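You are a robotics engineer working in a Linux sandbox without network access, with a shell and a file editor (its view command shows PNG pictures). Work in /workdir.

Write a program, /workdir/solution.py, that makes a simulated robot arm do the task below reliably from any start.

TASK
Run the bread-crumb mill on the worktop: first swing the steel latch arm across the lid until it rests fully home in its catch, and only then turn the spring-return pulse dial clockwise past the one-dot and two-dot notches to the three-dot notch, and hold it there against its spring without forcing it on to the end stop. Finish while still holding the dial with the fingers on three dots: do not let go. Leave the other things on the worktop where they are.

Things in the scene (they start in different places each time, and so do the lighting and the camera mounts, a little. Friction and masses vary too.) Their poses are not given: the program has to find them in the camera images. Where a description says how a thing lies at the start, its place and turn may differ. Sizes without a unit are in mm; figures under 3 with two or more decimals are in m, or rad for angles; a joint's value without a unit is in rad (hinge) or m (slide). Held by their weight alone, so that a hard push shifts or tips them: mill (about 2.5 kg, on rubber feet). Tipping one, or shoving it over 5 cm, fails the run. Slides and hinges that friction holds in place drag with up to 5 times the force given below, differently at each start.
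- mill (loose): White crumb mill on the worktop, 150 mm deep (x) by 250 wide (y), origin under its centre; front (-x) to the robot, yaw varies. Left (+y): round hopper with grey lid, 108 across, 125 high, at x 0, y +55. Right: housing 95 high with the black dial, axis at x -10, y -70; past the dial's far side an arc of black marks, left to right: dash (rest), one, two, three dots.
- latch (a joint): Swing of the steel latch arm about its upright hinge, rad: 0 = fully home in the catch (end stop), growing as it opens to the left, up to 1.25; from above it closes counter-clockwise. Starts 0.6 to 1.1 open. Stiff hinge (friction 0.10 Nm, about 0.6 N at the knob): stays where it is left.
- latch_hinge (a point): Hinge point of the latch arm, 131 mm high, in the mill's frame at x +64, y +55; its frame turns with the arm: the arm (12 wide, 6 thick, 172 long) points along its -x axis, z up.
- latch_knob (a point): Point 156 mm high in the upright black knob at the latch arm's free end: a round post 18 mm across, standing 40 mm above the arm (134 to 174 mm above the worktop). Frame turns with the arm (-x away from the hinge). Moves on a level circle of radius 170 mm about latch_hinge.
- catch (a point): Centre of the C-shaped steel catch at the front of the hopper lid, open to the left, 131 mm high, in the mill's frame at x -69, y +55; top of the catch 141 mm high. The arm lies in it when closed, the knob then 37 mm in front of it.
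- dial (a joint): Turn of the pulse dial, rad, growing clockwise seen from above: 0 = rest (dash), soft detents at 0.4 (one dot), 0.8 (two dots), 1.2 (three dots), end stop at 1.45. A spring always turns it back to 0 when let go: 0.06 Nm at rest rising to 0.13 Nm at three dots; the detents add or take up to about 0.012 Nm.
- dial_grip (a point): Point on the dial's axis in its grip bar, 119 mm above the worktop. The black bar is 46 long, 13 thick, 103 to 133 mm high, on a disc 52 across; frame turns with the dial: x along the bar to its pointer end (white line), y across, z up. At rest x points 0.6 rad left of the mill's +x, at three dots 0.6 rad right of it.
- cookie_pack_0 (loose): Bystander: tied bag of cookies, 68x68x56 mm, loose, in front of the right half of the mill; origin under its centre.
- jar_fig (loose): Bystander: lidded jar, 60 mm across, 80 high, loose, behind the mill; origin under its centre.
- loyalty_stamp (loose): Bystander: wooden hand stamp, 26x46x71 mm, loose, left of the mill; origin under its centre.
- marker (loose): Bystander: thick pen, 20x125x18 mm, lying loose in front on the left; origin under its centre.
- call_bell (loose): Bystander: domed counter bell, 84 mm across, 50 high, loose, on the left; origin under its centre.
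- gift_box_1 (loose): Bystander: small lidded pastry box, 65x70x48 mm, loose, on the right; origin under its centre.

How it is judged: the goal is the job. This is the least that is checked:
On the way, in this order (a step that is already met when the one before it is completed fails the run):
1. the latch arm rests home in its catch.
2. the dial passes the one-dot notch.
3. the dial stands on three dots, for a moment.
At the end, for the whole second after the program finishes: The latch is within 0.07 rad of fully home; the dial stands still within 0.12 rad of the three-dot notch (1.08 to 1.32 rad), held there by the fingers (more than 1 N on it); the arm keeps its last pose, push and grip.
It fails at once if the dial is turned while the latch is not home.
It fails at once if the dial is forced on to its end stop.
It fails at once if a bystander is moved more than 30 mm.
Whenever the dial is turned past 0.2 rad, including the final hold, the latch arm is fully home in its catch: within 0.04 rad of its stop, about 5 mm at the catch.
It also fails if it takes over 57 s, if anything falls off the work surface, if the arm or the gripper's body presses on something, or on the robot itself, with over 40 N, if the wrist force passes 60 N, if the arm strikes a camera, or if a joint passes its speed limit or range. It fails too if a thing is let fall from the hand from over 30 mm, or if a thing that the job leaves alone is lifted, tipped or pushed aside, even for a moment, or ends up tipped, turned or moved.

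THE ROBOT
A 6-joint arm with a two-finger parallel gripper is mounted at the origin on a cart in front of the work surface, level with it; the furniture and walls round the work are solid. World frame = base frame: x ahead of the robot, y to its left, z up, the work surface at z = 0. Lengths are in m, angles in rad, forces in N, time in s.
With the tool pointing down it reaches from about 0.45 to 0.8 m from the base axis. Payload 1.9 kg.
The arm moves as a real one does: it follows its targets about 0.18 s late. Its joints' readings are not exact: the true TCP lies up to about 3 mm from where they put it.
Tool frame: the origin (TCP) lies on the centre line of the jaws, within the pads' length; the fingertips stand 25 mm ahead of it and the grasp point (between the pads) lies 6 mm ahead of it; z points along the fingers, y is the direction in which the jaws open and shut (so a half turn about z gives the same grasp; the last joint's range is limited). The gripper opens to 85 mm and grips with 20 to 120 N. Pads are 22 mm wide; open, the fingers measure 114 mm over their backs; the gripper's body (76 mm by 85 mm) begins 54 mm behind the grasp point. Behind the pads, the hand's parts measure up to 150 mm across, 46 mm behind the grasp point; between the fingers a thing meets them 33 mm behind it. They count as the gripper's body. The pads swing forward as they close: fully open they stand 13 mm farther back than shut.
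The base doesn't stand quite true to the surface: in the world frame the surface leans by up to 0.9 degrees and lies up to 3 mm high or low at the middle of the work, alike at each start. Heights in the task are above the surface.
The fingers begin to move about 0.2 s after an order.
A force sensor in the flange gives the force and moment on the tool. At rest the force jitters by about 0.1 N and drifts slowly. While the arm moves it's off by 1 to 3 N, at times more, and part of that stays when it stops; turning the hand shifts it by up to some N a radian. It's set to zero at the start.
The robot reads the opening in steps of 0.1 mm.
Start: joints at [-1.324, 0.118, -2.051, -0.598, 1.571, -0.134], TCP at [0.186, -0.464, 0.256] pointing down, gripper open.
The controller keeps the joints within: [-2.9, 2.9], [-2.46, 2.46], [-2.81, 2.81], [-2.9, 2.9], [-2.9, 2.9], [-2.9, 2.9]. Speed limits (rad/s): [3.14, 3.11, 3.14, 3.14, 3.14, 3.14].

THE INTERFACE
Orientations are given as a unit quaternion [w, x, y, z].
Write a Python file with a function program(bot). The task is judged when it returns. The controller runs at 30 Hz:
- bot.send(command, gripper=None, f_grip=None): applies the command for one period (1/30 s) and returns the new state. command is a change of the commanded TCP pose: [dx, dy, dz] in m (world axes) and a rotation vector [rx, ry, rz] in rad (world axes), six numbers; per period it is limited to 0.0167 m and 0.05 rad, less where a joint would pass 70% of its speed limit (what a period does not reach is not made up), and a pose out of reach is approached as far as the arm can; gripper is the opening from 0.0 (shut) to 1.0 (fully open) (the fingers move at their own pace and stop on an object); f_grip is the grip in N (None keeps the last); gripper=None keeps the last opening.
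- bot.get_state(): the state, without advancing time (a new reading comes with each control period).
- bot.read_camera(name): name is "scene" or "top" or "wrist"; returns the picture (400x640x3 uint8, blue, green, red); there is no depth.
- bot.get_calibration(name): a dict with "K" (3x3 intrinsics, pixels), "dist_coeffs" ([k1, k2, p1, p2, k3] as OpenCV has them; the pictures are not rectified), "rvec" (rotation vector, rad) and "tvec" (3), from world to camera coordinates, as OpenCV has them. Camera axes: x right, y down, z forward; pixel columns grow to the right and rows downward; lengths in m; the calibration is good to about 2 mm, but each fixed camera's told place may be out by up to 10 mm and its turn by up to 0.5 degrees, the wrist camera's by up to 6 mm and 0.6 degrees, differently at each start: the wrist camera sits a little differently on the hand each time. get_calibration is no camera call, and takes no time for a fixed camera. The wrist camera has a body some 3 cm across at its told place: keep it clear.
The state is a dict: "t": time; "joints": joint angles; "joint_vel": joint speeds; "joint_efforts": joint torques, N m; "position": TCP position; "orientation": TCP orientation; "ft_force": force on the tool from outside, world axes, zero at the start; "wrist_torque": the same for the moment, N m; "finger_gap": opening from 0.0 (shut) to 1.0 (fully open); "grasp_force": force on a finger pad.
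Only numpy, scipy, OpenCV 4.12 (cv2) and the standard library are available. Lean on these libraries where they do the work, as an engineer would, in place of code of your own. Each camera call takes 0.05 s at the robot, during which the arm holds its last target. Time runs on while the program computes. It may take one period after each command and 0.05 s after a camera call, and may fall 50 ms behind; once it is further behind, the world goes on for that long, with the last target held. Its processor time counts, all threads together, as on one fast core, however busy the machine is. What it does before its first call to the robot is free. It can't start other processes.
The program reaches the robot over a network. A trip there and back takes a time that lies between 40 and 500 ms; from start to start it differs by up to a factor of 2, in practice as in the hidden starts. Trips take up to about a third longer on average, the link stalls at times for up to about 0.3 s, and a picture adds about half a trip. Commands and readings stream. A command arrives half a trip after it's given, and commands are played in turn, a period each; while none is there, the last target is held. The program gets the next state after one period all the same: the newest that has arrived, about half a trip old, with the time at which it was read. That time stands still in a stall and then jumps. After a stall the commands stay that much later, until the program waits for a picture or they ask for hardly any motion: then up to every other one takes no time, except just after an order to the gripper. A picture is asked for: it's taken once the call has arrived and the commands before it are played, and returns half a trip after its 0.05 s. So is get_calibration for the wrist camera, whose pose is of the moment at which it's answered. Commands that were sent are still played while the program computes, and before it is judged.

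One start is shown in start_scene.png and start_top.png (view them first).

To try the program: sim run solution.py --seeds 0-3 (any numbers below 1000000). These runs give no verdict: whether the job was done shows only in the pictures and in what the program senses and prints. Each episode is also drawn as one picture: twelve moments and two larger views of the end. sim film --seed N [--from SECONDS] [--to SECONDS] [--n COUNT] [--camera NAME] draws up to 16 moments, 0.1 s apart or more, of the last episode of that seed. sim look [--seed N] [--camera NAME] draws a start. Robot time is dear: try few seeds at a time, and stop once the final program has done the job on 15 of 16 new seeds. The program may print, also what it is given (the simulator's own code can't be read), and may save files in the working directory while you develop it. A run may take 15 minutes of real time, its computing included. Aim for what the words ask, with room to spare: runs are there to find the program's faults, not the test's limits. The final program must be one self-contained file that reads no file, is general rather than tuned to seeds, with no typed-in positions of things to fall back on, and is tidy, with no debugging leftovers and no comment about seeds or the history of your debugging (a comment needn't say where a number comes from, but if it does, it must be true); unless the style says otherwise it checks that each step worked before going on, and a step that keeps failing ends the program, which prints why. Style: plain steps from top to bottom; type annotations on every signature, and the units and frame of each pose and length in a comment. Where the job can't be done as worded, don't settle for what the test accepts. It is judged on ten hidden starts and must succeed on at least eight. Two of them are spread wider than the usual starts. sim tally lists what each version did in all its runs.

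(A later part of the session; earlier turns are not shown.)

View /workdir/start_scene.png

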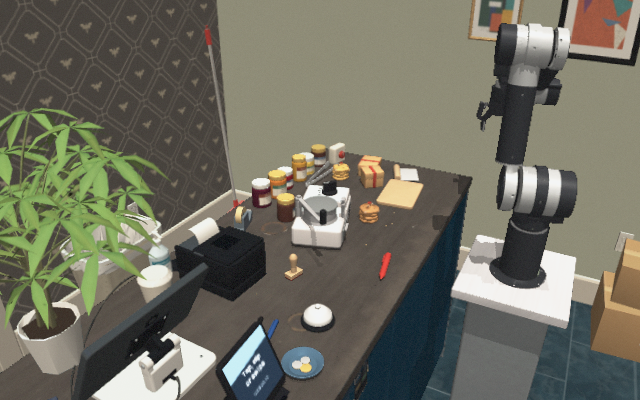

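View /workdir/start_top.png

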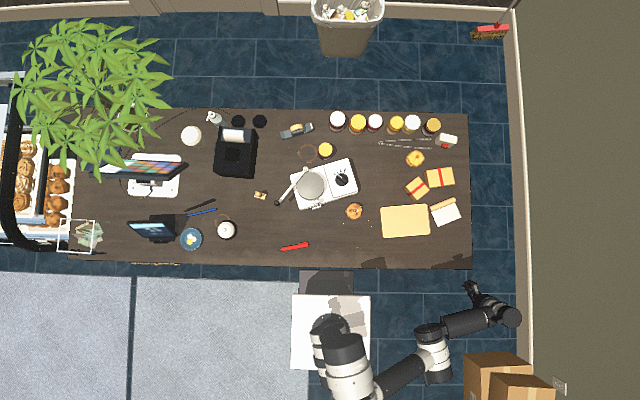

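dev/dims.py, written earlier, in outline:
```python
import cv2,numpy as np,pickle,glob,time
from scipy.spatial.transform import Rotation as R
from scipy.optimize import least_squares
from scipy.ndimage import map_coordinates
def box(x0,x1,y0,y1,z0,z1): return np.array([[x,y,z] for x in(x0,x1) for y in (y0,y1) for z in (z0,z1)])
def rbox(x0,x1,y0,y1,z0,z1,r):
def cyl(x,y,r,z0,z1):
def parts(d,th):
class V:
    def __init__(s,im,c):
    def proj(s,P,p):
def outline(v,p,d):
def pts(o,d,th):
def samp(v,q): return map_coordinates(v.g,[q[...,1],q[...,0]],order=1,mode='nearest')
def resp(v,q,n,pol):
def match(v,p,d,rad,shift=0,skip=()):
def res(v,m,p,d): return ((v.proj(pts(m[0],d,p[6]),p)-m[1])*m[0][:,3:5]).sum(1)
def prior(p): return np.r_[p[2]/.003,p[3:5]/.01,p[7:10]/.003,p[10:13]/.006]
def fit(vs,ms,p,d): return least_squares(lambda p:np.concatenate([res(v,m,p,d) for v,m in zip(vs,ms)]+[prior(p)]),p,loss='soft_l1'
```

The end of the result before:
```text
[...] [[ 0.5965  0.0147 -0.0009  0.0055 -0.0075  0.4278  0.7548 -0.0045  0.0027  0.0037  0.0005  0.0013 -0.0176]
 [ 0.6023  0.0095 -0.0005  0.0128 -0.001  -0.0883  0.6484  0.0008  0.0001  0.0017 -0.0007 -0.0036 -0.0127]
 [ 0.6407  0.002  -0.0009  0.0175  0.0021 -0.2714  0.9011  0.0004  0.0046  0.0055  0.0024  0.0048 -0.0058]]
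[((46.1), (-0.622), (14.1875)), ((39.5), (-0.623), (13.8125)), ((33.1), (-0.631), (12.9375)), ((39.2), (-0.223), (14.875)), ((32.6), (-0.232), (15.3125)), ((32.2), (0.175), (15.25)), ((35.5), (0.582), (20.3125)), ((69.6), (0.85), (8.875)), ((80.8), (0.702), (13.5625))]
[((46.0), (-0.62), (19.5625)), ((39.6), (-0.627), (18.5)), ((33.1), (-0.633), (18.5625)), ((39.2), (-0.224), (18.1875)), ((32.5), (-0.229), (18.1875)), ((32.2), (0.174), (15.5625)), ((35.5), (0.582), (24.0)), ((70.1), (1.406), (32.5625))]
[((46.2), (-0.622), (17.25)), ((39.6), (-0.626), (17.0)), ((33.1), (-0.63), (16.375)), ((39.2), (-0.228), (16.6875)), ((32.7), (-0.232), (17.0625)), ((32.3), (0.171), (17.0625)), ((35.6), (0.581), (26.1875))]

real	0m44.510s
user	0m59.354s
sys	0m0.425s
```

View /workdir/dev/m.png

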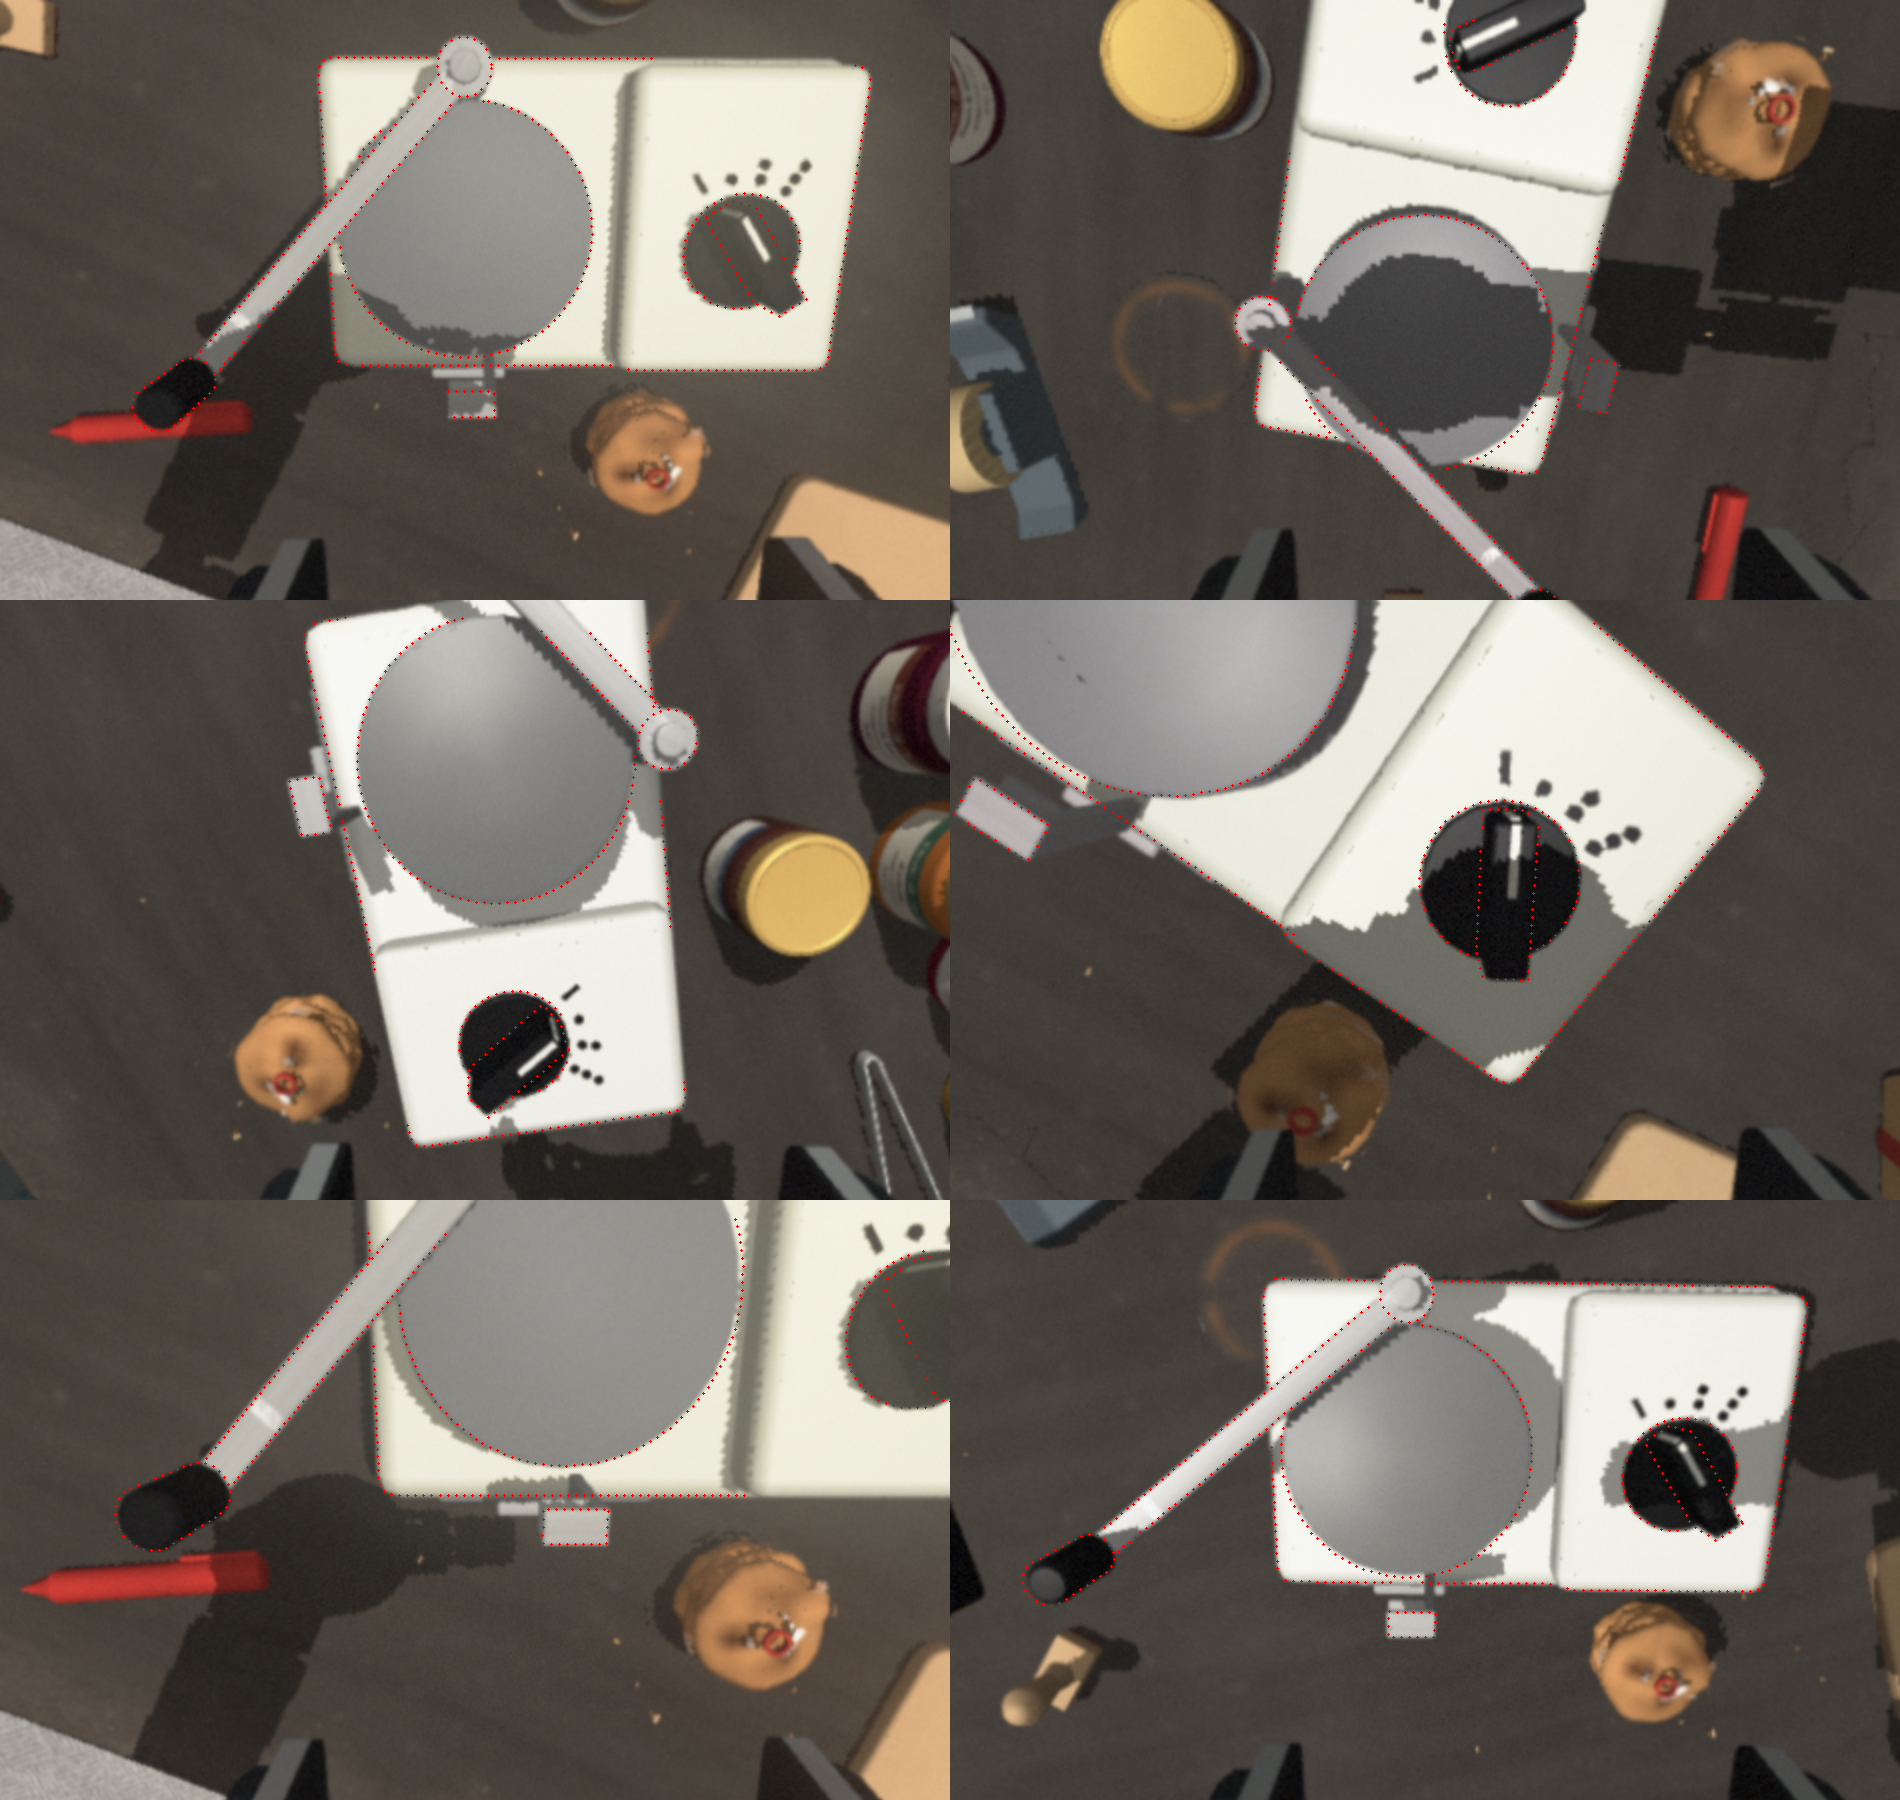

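```bash
cd /workdir/dev; cat > dims2.py <<'E'
from dims import *
PS,d=pickle.load(open('fit.pk','rb'))
for dd,p0 in zip(D,PS):
    for im,c,s in dd['views']:
        v=V(im,c); p=p0.copy()
        r0=np.median(abs(res(v,match(v,p,d,2.5),p,d)))
        for _ in range(2):
            m=match(v,p,d,2.5)
            def mk(z): q=p0.copy(); q[[0,1,2,5,6]]=z; return q
            r=least_squares(lambda z:np.r_[res(v,m,mk(z),d),(z[4]-p0[6])*10],p[[0,1,2,5,6]],loss='soft_l1',f_scale=.5,x_scale=.01); p=mk(r.x)
        print(round(r0,2),round(np.median(abs(r.fun)),2),((p-p0)[[0,1,2,5,6]]*1e3).round(1), [round(float(np.median(r.fun[:-1][m[0][:,6]==k])),2) if (m[0][:,6]==k).any() else None for k in range(9)])
    print()
E
python3 dims2.py
```

```text
0.25 0.26 [ 0.1 -0.  -0.4 -2.3 -2.9] [0.62, -0.25, -0.23, -0.49, 0.02, -0.28, 0.02, -0.01, 0.02]
0.5 0.4 [ 0.4 -0.4  0.8  2.2  1. ] [0.52, 0.03, 0.27, -0.01, None, -1.65, -0.34, -0.03, 0.14]
0.25 0.29 [-0.1 -0.  -0.1 -0.5  4. ] [None, -0.27, 0.03, -0.29, -0.0, -0.26, 0.24, -0.24, 0.02]
0.25 0.24 [ 0.1 -0.2 -0.2 -0.8  0. ] [None, 0.01, None, None, 0.39, -0.04, -0.73, 0.02, -0.24]
0.5 0.45 [-0.3  0.4  0.5  1.5 -0.3] [0.13, 0.02, None, -0.31, 0.2, -0.51, -0.2, -0.3, 0.51]

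0.25 0.27 [ 0.1 -0.1 -0.6 -0.7 -1. ] [0.24, -0.23, -0.01, -0.02, 0.48, 0.01, 0.25, -0.01, -0.01]
0.5 0.31 [-0.  -0.3  0.3  0.7  0.2] [0.38, 0.0, 0.23, 0.48, 0.15, -0.08, 0.27, -0.07, -0.02]
0.5 0.29 [-0.1 -0.   0.3  1.2 10.3] [None, -0.04, -0.01, 0.01, 0.47, 0.23, 0.49, 0.02, -0.26]
0.25 0.25 [ 0.2 -0.2  0.2 -1.9  0. ] [None, 0.33, None, None, 0.36, 0.04, 0.5, -0.02, -0.05]
0.75 0.47 [-0.3  0.5  0.2  1.8  0.8] [-0.33, -0.45, None, 0.22, 0.82, -0.23, 0.26, -0.06, 0.12]

0.37 0.49 [ 0.  -0.  -0.5 -0.9 -2.3] [0.49, -0.02, 0.04, -0.26, 0.62, 0.01, 0.24, 0.02, -0.0]
0.25 0.43 [ 0.  -0.3  0.4  0.  -1. ] [-0.12, -0.08, 0.22, 0.37, -0.23, 0.15, 0.55, -0.08, 0.18]
0.25 0.25 [-0.1  0.  -0.  -0.8  2.2] [None, -0.25, -0.01, -0.21, -0.24, 0.25, 0.0, 0.0, 0.25]
0.5 0.29 [-0.  -0.3 -0.3 -0.7  0. ] [None, 0.41, None, None, 0.5, 0.2, 0.09, -0.01, -0.03]
0.5 0.36 [ 0.1  0.5  0.6  0.6 -1.2] [0.34, -0.15, None, 0.05, 0.32, 0.08, 0.3, -0.08, 0.12]
```

```bash
cd /workdir; cat > solution.py <<'E'
"""Close the crumb mill's latch, then turn its pulse dial to three dots and hold it there.

The top camera finds the mill roughly. A solid model of the mill is then fitted to its outlines
in wrist pictures taken with the hand turned three ways, which also shows how the wrist camera
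really sits. One finger pad pushes the latch knob round until the catch is felt; a picture
confirms it. The fingers then grip the dial's bar and the hand turns about the dial's axis.

Units: m, rad, N and s; px in pictures.
World frame: the robot's base, x ahead, y left, z up.
Mill frame: origin under the mill's centre, -x to its front, y to its left, z up.
A hand pose is [x, y, z, yaw] in the world frame: the TCP with the tool pointing down, and the
heading of the tool's x axis. The jaws open across that heading.
"""
from dataclasses import dataclass
from itertools import product
from typing import Any, Callable

import cv2
import numpy as np
from scipy.ndimage import map_coordinates
from scipy.optimize import least_squares
from scipy.spatial import ConvexHull
from scipy.spatial.transform import Rotation

cv2.setNumThreads(1)

# ---------------------------------------------------------------- the robot and the job

PERIOD = 1 / 30           # s, one command
FULL_OPENING = 0.085      # m between the pads
FINGERTIP = 0.025         # m from the TCP to the fingertips, along the tool
TRAVEL_SPEED = 0.35       # m/s, peak, in free space
APPROACH_SPEED = 0.12     # m/s, peak, next to the mill
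TURN_SPEED = 1.2          # rad/s, peak, in free space
TRIES = 3                 # per step

HINGE = np.array([0.064, 0.055, 0.0])          # m, mill frame: foot of the latch's axis
DIAL_AXIS = np.array([-0.010, -0.070, 0.0])    # m, mill frame: foot of the dial's axis
CLEAR_HEIGHT = 0.225      # m, mill frame: TCP height at which the fingers clear the whole mill

KNOB_CIRCLE = 0.170       # m from the hinge to the knob's axis
KNOB_RADIUS = 0.009       # m
KNOB_TIP_HEIGHT = 0.147   # m, mill frame: fingertips while pushing the knob
KNOB_OPENING = 0.040      # m between the pads while they straddle the knob
SWING_SPEED = 0.5         # rad/s of the latch, peak
FEEL_RANGE = 0.005        # m along the knob's path, either side of home, in which the stop is sought
FEEL_SPEED = 0.003        # m/s along the knob's path
SEATED_FORCE = 3.5        # N on top of the hinge's drag that means the arm is against its stop
HOME_TOLERANCE = 0.02     # rad of the latch, as seen in a picture

DIAL_REST_HEADING = 0.6   # rad, mill frame: heading of the bar at rest
THREE_DOTS = 1.2          # rad of the dial, clockwise from rest
BAR_THICKNESS = 0.013     # m
BAR_TIP_HEIGHT = 0.112    # m, mill frame: fingertips while holding the bar
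BAR_OPENING = 0.036       # m between the pads on the way down
BAR_GRIP = 30.0           # N
DIAL_SPEED = 0.6          # rad/s, peak
DIAL_TOLERANCE = 0.05     # rad of the dial, as seen in a picture

BUMP_FORCE = 12.0         # N of change during a move that means the hand has run into something

# Hand poses for pictures, [x, y, z, yaw] in the mill frame (m, rad).
SURVEY_POSES = [(-0.040, 0.020, 0.32, 0.0), (-0.010, -0.010, 0.31, 1.1), (-0.020, 0.060, 0.31, -1.1)]
CHECK_POSE = (-0.040, -0.010, 0.29, 0.4)


class StepFailed(Exception):
    """A step did not work; the message says why."""


# ---------------------------------------------------------------- the mill's model

# An estimate is one vector. Its entries:
POSITION = slice(0, 3)    # m, world frame: the mill's origin
ATTITUDE = slice(3, 6)    # rad, world frame: the mill's roll, pitch and yaw
YAW = 5
LATCH = 6                 # rad open
DIAL = 7                  # rad clockwise from rest
CAMERA_SHIFT = slice(8, 11)   # m, camera frame: correction to the wrist camera's told place
CAMERA_TURN = slice(11, 14)   # rad, camera frame: correction to its told turn (rotation vector)

# How far each entry may be from its first guess (standard deviations, in the entries' units).
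SURVEY_SPREAD = np.array([0.05, 0.05, 0.002, 0.008, 0.008, 0.2, 0.2, 1e-4] + [0.003] * 3 + [0.006] * 3)
RECHECK_SPREAD = np.array([0.02, 0.02, 1e-4, 1e-4, 1e-4, 0.1, 0.2, 1e-4] + [1e-5] * 3 + [1e-5] * 3)

BODY_FRAME, LATCH_FRAME, DIAL_FRAME = range(3)   # the last two turn about HINGE and DIAL_AXIS
LIGHT, DARK = 1, -1


@dataclass
class Part:
    """A convex piece of the mill."""
    frame: int
    shade: int            # LIGHT or DARK against what lies round it
    corners: np.ndarray   # (n, 3) m, in the part's frame


def box(low: tuple, high: tuple, rounding: float = 0.0) -> np.ndarray:
    """Corners of a box from `low` to `high` with edges of radius `rounding` (m, part's frame)."""
    core = np.array(list(product(*zip(np.add(low, rounding), np.subtract(high, rounding)))))
    outward = np.array([step for step in product((-1.0, 0.0, 1.0), repeat=3) if any(step)])
    outward /= np.linalg.norm(outward, axis=1, keepdims=True)
    points = (core[:, None] + rounding * outward).reshape(-1, 3)
    return points[ConvexHull(points).vertices]


def cylinder(x: float, y: float, radius: float, bottom: float, top: float) -> np.ndarray:
    """Points on the rims of an upright cylinder (m, part's frame)."""
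    angles = np.linspace(0, 2 * np.pi, 36, endpoint=False)
    return np.array([(x + radius * np.cos(a), y + radius * np.sin(a), z)
                     for z in (bottom, top) for a in angles])


# From the top down: a part hides those after it. Sizes the task omits were measured in pictures.
PARTS = [
    Part(LATCH_FRAME, DARK, cylinder(-KNOB_CIRCLE, 0, KNOB_RADIUS, 0.134, 0.174)),         # knob
    Part(BODY_FRAME, LIGHT, box((-0.0753, 0.0425, 0.138), (-0.0647, 0.0625, 0.141))),      # catch
    Part(LATCH_FRAME, LIGHT, cylinder(0, 0, 0.0103, 0.128, 0.134)),                        # hub
    Part(LATCH_FRAME, LIGHT, box((-0.172, -0.006, 0.128), (0, 0.006, 0.134), 0.002)),      # arm
    Part(DIAL_FRAME, DARK, box((-0.023, -0.0065, 0.103), (0.023, 0.0065, 0.133), 0.002)),  # bar
    Part(DIAL_FRAME, DARK, cylinder(0, 0, 0.0257, 0.098, 0.103)),                          # disc
    Part(BODY_FRAME, DARK, cylinder(0, 0.055, 0.0533, 0.113, 0.125)),                      # lid
    Part(BODY_FRAME, LIGHT, box((-0.0696, -0.1228, 0.04), (0.0696, -0.02, 0.095), 0.006)), # housing
    Part(BODY_FRAME, LIGHT, box((-0.0745, -0.1245, 0.004), (0.0745, 0.1245, 0.0695), 0.006)),  # base
]


def to_world(estimate: np.ndarray, points: np.ndarray, frame: int | np.ndarray) -> np.ndarray:
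    """Carry (..., 3) points from their frame (one for all, or one each) to the world frame, m."""
    turn = np.array([0.0, -estimate[LATCH], DIAL_REST_HEADING - estimate[DIAL]])[frame]
    pivot = np.array([np.zeros(3), HINGE, DIAL_AXIS])[frame]
    x, y, z = np.moveaxis(points, -1, 0)
    cos, sin = np.cos(turn), np.sin(turn)
    in_mill = np.stack([cos * x - sin * y, sin * x + cos * y, z], axis=-1) + pivot
    return in_mill @ Rotation.from_euler("xyz", estimate[ATTITUDE]).as_matrix().T + estimate[POSITION]


def hand_pose(estimate: np.ndarray, local: tuple, frame: int = BODY_FRAME) -> np.ndarray:
    """The world hand pose for `local`, an [x, y, z, yaw] (m, rad) in one of the mill's frames."""
    turn = (0.0, -estimate[LATCH], DIAL_REST_HEADING - estimate[DIAL])[frame]
    return np.append(to_world(estimate, np.array(local[:3]), frame), estimate[YAW] + turn + local[3])


def with_joint(estimate: np.ndarray, joint: int, angle: float) -> np.ndarray:
    """A copy of the estimate with the LATCH or the DIAL at `angle`, rad."""
    changed = estimate.copy()
    changed[joint] = angle
    return changed


# ---------------------------------------------------------------- seeing

def find_mill_roughly(bot: Any) -> np.ndarray:
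    """First estimate, good to some 20 mm: slide a plan of the mill over the top camera's picture."""
    cell = 0.004                                         # m, of the plan and of the map
    xs, ys = np.arange(0.2, 1.1, cell), np.arange(-0.6, 0.6, cell)   # m, world frame: within reach
    grid = np.stack([*np.meshgrid(xs, ys), np.full((len(ys), len(xs)), 0.095)], axis=-1)
    camera = bot.get_calibration("top")
    pixels, _ = cv2.projectPoints(grid.reshape(-1, 3), camera["rvec"], camera["tvec"],
                                  camera["K"], camera["dist_coeffs"])
    pixels = pixels.reshape(len(ys), len(xs), 2).astype(np.float32)
    whiteness = cv2.remap(bot.read_camera("top").min(axis=2), pixels, None, cv2.INTER_LINEAR)

    half = 40                                            # cells from the plan's centre to its edge
    u, v = np.meshgrid(*[np.arange(-half, half + 1) * cell] * 2)
    candidates = []
    for yaw in np.arange(-1.3, 1.3, 0.04):
        x, y = np.cos(yaw) * u + np.sin(yaw) * v, np.cos(yaw) * v - np.sin(yaw) * u   # m, mill frame
        plan = np.where((abs(x) < 0.075) & (abs(y) < 0.125), 255, 0).astype(np.uint8)
        plan[np.hypot(x, y - 0.055) < 0.054] = 165                       # lid
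        plan[np.hypot(x - DIAL_AXIS[0], y - DIAL_AXIS[1]) < 0.026] = 0   # dial
        _, score, _, (column, row) = cv2.minMaxLoc(cv2.matchTemplate(whiteness, plan, cv2.TM_CCOEFF_NORMED))
        candidates.append((score, xs[column + half], ys[row + half], yaw))
    score, mill_x, mill_y, mill_yaw = max(candidates)
    if score < 0.65:
        raise StepFailed(f"the top camera shows no mill (best match {score:.2f})")
    estimate = np.zeros(len(SURVEY_SPREAD))
    estimate[POSITION], estimate[YAW] = (mill_x, mill_y, 0.0), mill_yaw
    return estimate


class View:
    """A wrist picture, rectified, with the camera's told pose. The arm must be standing still."""

    def __init__(self, bot: Any) -> None:
        picture = cv2.cvtColor(bot.read_camera("wrist"), cv2.COLOR_BGR2GRAY)
        camera = bot.get_calibration("wrist")
        self.intrinsics = camera["K"]
        self.rotation = Rotation.from_rotvec(camera["rvec"]).as_matrix()   # world to camera frame
        self.translation = camera["tvec"]                                  # m, world to camera frame
        rectified = cv2.undistort(picture, self.intrinsics, camera["dist_coeffs"])
        self.grey = cv2.GaussianBlur(rectified.astype(np.float32), (0, 0), 0.8)

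    def project(self, estimate: np.ndarray, points: np.ndarray, frame: int | np.ndarray) -> np.ndarray:
        """Pixels (..., 2) of points on the mill (m, in `frame`)."""
        told = to_world(estimate, points, frame) @ self.rotation.T + self.translation
        correction = Rotation.from_rotvec(estimate[CAMERA_TURN]).as_matrix()
        rays = (told + estimate[CAMERA_SHIFT]) @ (self.intrinsics @ correction).T
        return rays[..., :2] / rays[..., 2:]

    def brightness(self, pixels: np.ndarray) -> np.ndarray:
        """Grey levels at (..., 2) pixels."""
        return map_coordinates(self.grey, [pixels[..., 1], pixels[..., 0]], order=1, mode="nearest")

    def rise(self, pixels: np.ndarray, directions: np.ndarray) -> np.ndarray:
        """How much lighter the picture gets across each pixel, along its unit direction."""
        return self.brightness(pixels + directions) - self.brightness(pixels - directions)


@dataclass
class Edges:
    """Points on the model's outline, and where one view shows them."""
    view: View
    points: np.ndarray    # (n, 3) m, each in its frame
    frames: np.ndarray    # (n,)
    normals: np.ndarray   # (n, 2) in the picture, towards the lighter side
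    pixels: np.ndarray    # (n, 2) px

    def errors(self, estimate: np.ndarray) -> np.ndarray:
        """Distances from the model's outline to the edges seen, px."""
        offsets = self.view.project(estimate, self.points, self.frames) - self.pixels
        return np.sum(offsets * self.normals, axis=1)


def predict_edges(view: View, estimate: np.ndarray, parts: list[Part]) -> Edges:
    """Sample the outlines that should be visible, a point every 4 px."""
    hulls = [ConvexHull(view.project(estimate, part.corners, part.frame)) for part in parts]
    samples = []
    for index, (part, hull) in enumerate(zip(parts, hulls)):
        ring = np.append(hull.vertices, hull.vertices[0])
        sides = np.diff(hull.points[ring], axis=0)
        lengths = np.linalg.norm(sides, axis=1)
        round_ring = np.append(0, np.cumsum(lengths))
        stations = np.arange(0, round_ring[-1], 4.0)
        points = np.stack([np.interp(stations, round_ring, axis) for axis in part.corners[ring].T], axis=1)
        along = (sides / lengths[:, None])[np.searchsorted(round_ring, stations, "right") - 1]
        normals = part.shade * along[:, ::-1] * (-1, 1)
        pixels = view.project(estimate, points, part.frame)

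        column, row = pixels.T
        behind_fingers = (row > 250) & (abs(column - 355) > 70) | (row > 340)
        visible = (column > 10) & (column < 630) & (row > 10) & ~behind_fingers
        for other_index, (other, other_hull) in enumerate(zip(parts, hulls)):
            outside = np.max(pixels @ other_hull.equations[:, :2].T + other_hull.equations[:, 2], axis=1)
            if other_index != index and other.shade == part.shade:
                visible &= outside > 0      # like on like shows no edge
            elif other_index < index:
                visible &= outside > 3
        frames = np.full(len(points), part.frame)
        samples.append([values[visible] for values in (points, frames, normals, pixels)])
    return Edges(view, *map(np.concatenate, zip(*samples)))


def find_edges(view: View, estimate: np.ndarray, parts: list[Part], slide: int, reach: float) -> Edges:
    """Slide the whole outline up to `slide` px, then seek each point's edge within `reach` px."""
    model = predict_edges(view, estimate, parts)
    shifts = np.array(list(product(range(-slide, slide + 1, 2), repeat=2)))
    support = np.clip(view.rise(model.pixels + shifts[:, None], model.normals), 0, 40).sum(axis=1)
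    across = np.arange(-reach, reach + 0.1, 0.25)
    places = model.pixels + shifts[support.argmax()] + across[:, None, None] * model.normals
    rise = view.rise(places, model.normals)
    best = rise.argmax(axis=0)
    found = (rise.max(axis=0) > 8) & (best > 0) & (best < len(across) - 1)
    pixels = places[best, np.arange(len(best))]
    return Edges(view, model.points[found], model.frames[found], model.normals[found], pixels[found])


def fit_model(views: list[View], guess: np.ndarray, spread: np.ndarray, parts: list[Part]) -> np.ndarray:
    """Refine the estimate, coarse to fine, until the parts' outlines lie on the pictures' edges."""
    def misfit(steps: np.ndarray, matches: list[Edges]) -> np.ndarray:
        return np.concatenate([edges.errors(guess + steps * spread) for edges in matches] + [steps])

    steps = np.zeros(len(guess))          # from the guess, in standard deviations
    for slide, reach in ((40, 6.0), (0, 4.0), (0, 2.5)):
        matches = [find_edges(view, guess + steps * spread, parts, slide, reach) for view in views]
        steps = least_squares(misfit, steps, args=(matches,), loss="soft_l1", f_scale=0.7,
                              x_scale="jac", ftol=1e-4, max_nfev=25).x
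    estimate = guess + steps * spread
    for edges in matches:
        on_edges = np.sum(abs(edges.errors(estimate)) < 1.5)
        expected = len(predict_edges(edges.view, estimate, parts).points)
        if on_edges < max(0.5 * expected, 40):
            raise StepFailed(f"the mill's outline fits at only {on_edges} of {expected} points")
    return estimate


def scan_joint(views: list[View], estimate: np.ndarray, joint: int) -> np.ndarray:
    """Turn the LATCH or DIAL until its light strip (the arm, the pointer) lies on one in the pictures."""
    # m, in the turning frame: the strip's ends along x, its height, and how far aside it is dark.
    frame, ends, height, aside = {LATCH: (LATCH_FRAME, (-0.160, -0.025), 0.132, 0.010),
                                  DIAL: (DIAL_FRAME, (0.004, 0.020), 0.133, 0.002)}[joint]
    lines = np.array([[(x, y, height) for x in np.linspace(*ends, 40)] for y in (0, -aside, aside)])

    def contrast(trial: np.ndarray) -> float:
        levels = np.log([view.brightness(view.project(trial, lines, frame)) + 10 for view in views])
        return np.clip(levels[:, 0] - levels[:, 1:].max(axis=1), 0, 0.5).mean()

    best = max((with_joint(estimate, joint, angle) for angle in np.arange(-0.1, 1.5, 0.01)), key=contrast)
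    if contrast(best) < 0.04:
        raise StepFailed(f"the {'latch arm' if joint == LATCH else 'pointer'} cannot be made out")
    return best


def measure_mill(views: list[View], guess: np.ndarray, spread: np.ndarray) -> np.ndarray:
    """Place the mill by its body, find the latch arm on it, then fit both together."""
    estimate = fit_model(views, guess, spread, [part for part in PARTS if part.frame != LATCH_FRAME])
    estimate = scan_joint(views, estimate, LATCH)
    return fit_model(views, estimate, spread, PARTS)


# ---------------------------------------------------------------- moving

class Hand:
    """Streams commands to the robot and keeps track of the commanded hand pose."""

    def __init__(self, bot: Any) -> None:
        self.bot = bot
        self.state = bot.get_state()
        self.target = self.pose()         # world hand pose
        self.opening = FULL_OPENING       # m, as ordered

    def pose(self) -> np.ndarray:
        """The measured world hand pose."""
        tool_x = Rotation.from_quat(self.state["orientation"], scalar_first=True).apply([1, 0, 0])
        return np.append(self.state["position"], np.arctan2(tool_x[1], tool_x[0]))

    def gap(self) -> float:
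        """The measured distance between the pads, m."""
        return self.state["finger_gap"] * FULL_OPENING

    def step(self, pose: np.ndarray) -> None:
        """Command a nearby world hand pose for one period."""
        dx, dy, dz, turn = pose - self.target
        self.state = self.bot.send([dx, dy, dz, 0, 0, turn], self.opening / FULL_OPENING, BAR_GRIP)
        self.target = pose

    def hold(self, seconds: float) -> np.ndarray:
        """Keep the target; returns the mean force on the tool meanwhile (N, world frame)."""
        forces = []
        for _ in range(round(seconds / PERIOD)):
            self.step(self.target)
            forces.append(self.state["ft_force"])
        return np.mean(forces, axis=0)

    def settle(self) -> None:
        """Wait until the arm stands at its target."""
        self.hold(0.2)
        for _ in range(round(2.0 / PERIOD)):
            error = self.pose() - self.target
            if (np.linalg.norm(error[:3]) < 0.004 and abs(error[3]) < 0.02
                    and np.max(np.abs(self.state["joint_vel"])) < 0.012):
                return
            self.step(self.target)
        self.target = self.pose()
        raise StepFailed(f"the hand stopped {np.round(error, 3)} (m, rad) from its target")

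    def follow(self, path: Callable[[float], np.ndarray], seconds: float, guarded: bool = False) -> None:
        """Ease along path(0..1) of world hand poses; if guarded, give up on a bump."""
        force = self.state["ft_force"]
        periods = max(int(np.ceil(seconds / PERIOD)), 10)
        for phase in np.linspace(0, np.pi, periods + 1)[1:]:
            self.step(path((1 - np.cos(phase)) / 2))
            bump = np.linalg.norm(self.state["ft_force"] - force)
            if guarded and bump > BUMP_FORCE:
                raise StepFailed(f"the hand ran into something ({bump:.0f} N)")

    def move(self, goal: np.ndarray, speed: float = TRAVEL_SPEED, guarded: bool = False) -> None:
        """Go to a world hand pose, curving round the base so as to stay within reach."""
        ends = np.array([(np.hypot(x, y), np.arctan2(y, x), z, yaw) for x, y, z, yaw in (self.target, goal)])

        def path(share: float) -> np.ndarray:
            radius, bearing, z, yaw = ends[0] + share * (ends[1] - ends[0])
            return np.array([radius * np.cos(bearing), radius * np.sin(bearing), z, yaw])

        change = goal - self.target
        seconds = np.pi / 2 * max(np.linalg.norm(change[:3]) / speed, abs(change[3]) / TURN_SPEED)
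        self.follow(path, seconds, guarded)

    def set_opening(self, opening: float) -> None:
        """Order a distance between the pads (m) and wait until the fingers have stopped."""
        self.opening = opening
        self.hold(0.5)
        for _ in range(10):
            gap, time = self.gap(), self.state["t"]
            self.hold(0.2)
            if abs(self.gap() - gap) < 0.0003 and self.state["t"] > time + 0.1:
                return
        raise StepFailed("the fingers do not come to rest")

    def rise(self) -> None:
        """Go straight up until the fingers clear the mill."""
        if self.target[2] < CLEAR_HEIGHT:
            self.move(np.array([*self.target[:2], CLEAR_HEIGHT, self.target[3]]), APPROACH_SPEED)

    def look_from(self, pose: np.ndarray) -> View:
        """Take a wrist picture from a world hand pose, with the fingers wide and out of the way."""
        self.rise()
        self.opening = FULL_OPENING
        self.move(pose)
        self.settle()
        return View(self.bot)


# ---------------------------------------------------------------- the steps

def survey(hand: Hand) -> np.ndarray:
    """Find the mill, its latch and the wrist camera's true mounting."""
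    rough = find_mill_roughly(hand.bot)
    views = [hand.look_from(hand_pose(rough, pose)) for pose in SURVEY_POSES]
    return measure_mill(views, rough, SURVEY_SPREAD)


def look_again(hand: Hand, estimate: np.ndarray) -> np.ndarray:
    """Measure the mill and its latch anew, in case either has moved."""
    return measure_mill([hand.look_from(hand_pose(estimate, CHECK_POSE))], estimate, RECHECK_SPREAD)


def push_latch_home(hand: Hand, estimate: np.ndarray) -> None:
    """Straddle the knob and push it round with one pad, which leaves it free along the arm."""
    def at_knob(angle: float, lead: float, height: float = KNOB_TIP_HEIGHT + FINGERTIP) -> np.ndarray:
        """World hand pose `lead` m ahead of the knob, at a latch angle and a TCP height (m, mill frame)."""
        return hand_pose(with_joint(estimate, LATCH, angle), (-KNOB_CIRCLE, -lead, height, 0), LATCH_FRAME)

    start = estimate[LATCH]
    hand.opening = KNOB_OPENING
    hand.move(at_knob(start, 0, CLEAR_HEIGHT))
    hand.settle()
    hand.move(at_knob(start, 0), APPROACH_SPEED, guarded=True)
    hand.settle()

    # Bring the pad up to the knob and swing the arm to just short of home.
    touch = hand.gap() / 2 - KNOB_RADIUS        # m of lead at which the pad meets the knob
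    near = FEEL_RANGE / KNOB_CIRCLE             # rad of the latch
    back = touch / KNOB_CIRCLE                  # rad that makes up for that lead
    hand.follow(lambda share: at_knob(start + back + share * (near - start - back), touch),
                np.pi / 2 * (start + back - near) / SWING_SPEED, guarded=True)
    hand.settle()

    # Creep on until the force against the pad rises; pause while no new reading arrives.
    closing = at_knob(0, 1)[:3] - at_knob(0, 0)[:3]      # unit vector, world frame
    drag = hand.hold(0.1)
    angle, seated, last_reading = near, False, -1.0
    while not seated and angle > -near:
        if hand.state["t"] > last_reading:
            angle -= FEEL_SPEED * PERIOD / KNOB_CIRCLE
        last_reading = hand.state["t"]
        hand.step(at_knob(angle, touch))
        seated = (drag - hand.state["ft_force"]) @ closing > SEATED_FORCE

    # Back the pad off the knob and leave, so that the arm stays where it is.
    hand.move(at_knob(0, 0), APPROACH_SPEED)
    hand.rise()
    if not seated:
        raise StepFailed("the latch's stop was not felt")


def close_latch(hand: Hand, estimate: np.ndarray) -> np.ndarray:
    """Push the latch home and confirm it in a picture."""
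    push_latch_home(hand, estimate)
    estimate = look_again(hand, estimate)
    if abs(estimate[LATCH]) > HOME_TOLERANCE:
        raise StepFailed(f"the latch is seen {estimate[LATCH]:.3f} rad from home")
    return estimate


def turn_dial(hand: Hand, estimate: np.ndarray) -> np.ndarray:
    """Grip the bar, turn it to three dots and confirm the pointer in a picture."""
    def at_bar(angle: float, height: float = BAR_TIP_HEIGHT + FINGERTIP) -> np.ndarray:
        """World hand pose on the dial's axis, at a dial angle and a TCP height (m, mill frame)."""
        return hand_pose(with_joint(estimate, DIAL, angle), (0, 0, height, 0), DIAL_FRAME)

    start = 0.02     # rad: gripping a little clockwise keeps the dial off its rest stop
    hand.opening = BAR_OPENING
    hand.move(at_bar(start, CLEAR_HEIGHT))
    hand.settle()
    hand.move(at_bar(start), APPROACH_SPEED, guarded=True)
    hand.settle()
    hand.set_opening(0.0)
    check_grip(hand)

    hand.follow(lambda share: at_bar(start + share * (THREE_DOTS - start)),
                np.pi / 2 * THREE_DOTS / DIAL_SPEED)
    hand.settle()
    check_grip(hand)
    estimate = scan_joint([View(hand.bot)], estimate, DIAL)
    if abs(estimate[DIAL] - THREE_DOTS) > DIAL_TOLERANCE:
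        raise StepFailed(f"the pointer is seen at {estimate[DIAL]:.2f} rad")
    return estimate


def check_grip(hand: Hand) -> None:
    """The pads must press on the bar and lie flat on it."""
    force = hand.state["grasp_force"]
    if abs(hand.gap() - BAR_THICKNESS) > 0.003 or force < 5.0:
        raise StepFailed(f"the bar is not held (gap {hand.gap() * 1000:.1f} mm, {force:.0f} N)")


def program(bot: Any) -> None:
    """Survey the mill, close its latch, then turn its dial and keep hold of it."""
    hand = Hand(bot)
    try:
        estimate = survey(hand)
        print("survey", estimate.round(4), hand.state["t"])
        estimate = close_latch(hand, estimate)
        print("latch", estimate.round(4), hand.state["t"])
        estimate = turn_dial(hand, estimate)
        print("dial", estimate.round(4), hand.state["t"])
    except StepFailed as failure:
        print(f"Stopped: {failure}")
E
cat > dev/offline.py <<'E'
import sys,pickle,glob,time; sys.path.insert(0,'/workdir')
import numpy as np, solution as S
np.set_printoptions(precision=4,suppress=True,linewidth=200)
class B:
    def __init__(s,im,c): s.im,s.c=im,c
    def read_camera(s,n): return s.im
    def get_calibration(s,n): return s.c
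if __name__=='__main__':
  for f in sorted(glob.glob('/workdir/dev/d_*.pkl')):
    d=pickle.load(open(f,'rb')); t=time.process_time()
    r=S.find_mill_roughly(B(*d['top'])); t1=time.process_time()
    vs=[S.View(B(*v[:2])) for v in d['views']]
    e=S.measure_mill(vs[:3],r,S.SURVEY_SPREAD); print(e,t1-t,time.process_time()-t1)
    print(S.measure_mill(vs[:1],e,S.RECHECK_SPREAD)-e, S.scan_joint(vs[3:4],e,S.DIAL)[7])
E
OMP_NUM_THREADS=1 python3 dev/offline.py
cat > dev/wrap.txt <<'E'

_program=program
def program(bot):
    import pickle,time
    np.set_printoptions(precision=4,suppress=True,linewidth=200)
    log=[];pics=[];cals=[]
    class P:
        def get_state(s): return bot.get_state()
        def send(s,c,g=None,f=None):
            import sys
            fr=sys._getframe(); names=[]
            while fr: names.append(fr.f_code.co_name); fr=fr.f_back
            st=bot.send(c,g,f); log.append((np.array(c),g,st,names[2:6])); return st
        def read_camera(s,n): im=bot.read_camera(n); pics.append((n,im)); return im
        def get_calibration(s,n): c=bot.get_calibration(n); cals.append((n,c)); return c
    global measure_mill
    ests=[];_m=measure_mill
    def measure_mill(*a):
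        e=_m(*a); ests.append(e); print('  est',e[:8],e[8:]); return e
    try: _program(P())
    finally:
        name=f'/workdir/dev/r_{time.time():.0f}_{cals[0][1]["tvec"][0]:.4f}.pkl'; print(name)
        pickle.dump(dict(log=log,pics=pics,cals=cals,ests=ests),open(name,'wb'))
E
```

```text
[ 0.5966  0.015  -0.0012  0.0092 -0.0099  0.4308  0.7535 -0.     -0.0056  0.0004  0.0036 -0.0057  0.0035 -0.0126] 0.13563490600000006 0.722974252
[ 0.0001  0.0001  0.     -0.      0.     -0.0008 -0.0026 -0.      0.      0.     -0.     -0.      0.      0.    ] 0.06999999999999992
[ 0.6024  0.0097 -0.0007  0.0178 -0.0026 -0.0838  0.6481 -0.     -0.0001 -0.0018  0.0016 -0.0058 -0.0022 -0.0068] 0.1090237300000001 0.704054652
[ 0.0001  0.0001 -0.0001 -0.     -0.      0.     -0.0018  0.      0.     -0.      0.      0.      0.      0.    ] 0.00999999999999994
[ 0.6409  0.0019 -0.0006  0.0223  0.0008 -0.2633  0.8981 -0.     -0.0004  0.002   0.006  -0.0035  0.0046  0.0048] 0.13051223200000006 0.8267656159999999
[ 0.0001  0.0001 -0.      0.      0.      0.0003 -0.0011  0.     -0.     -0.      0.     -0.     -0.     -0.    ] -0.01000000000000005
```

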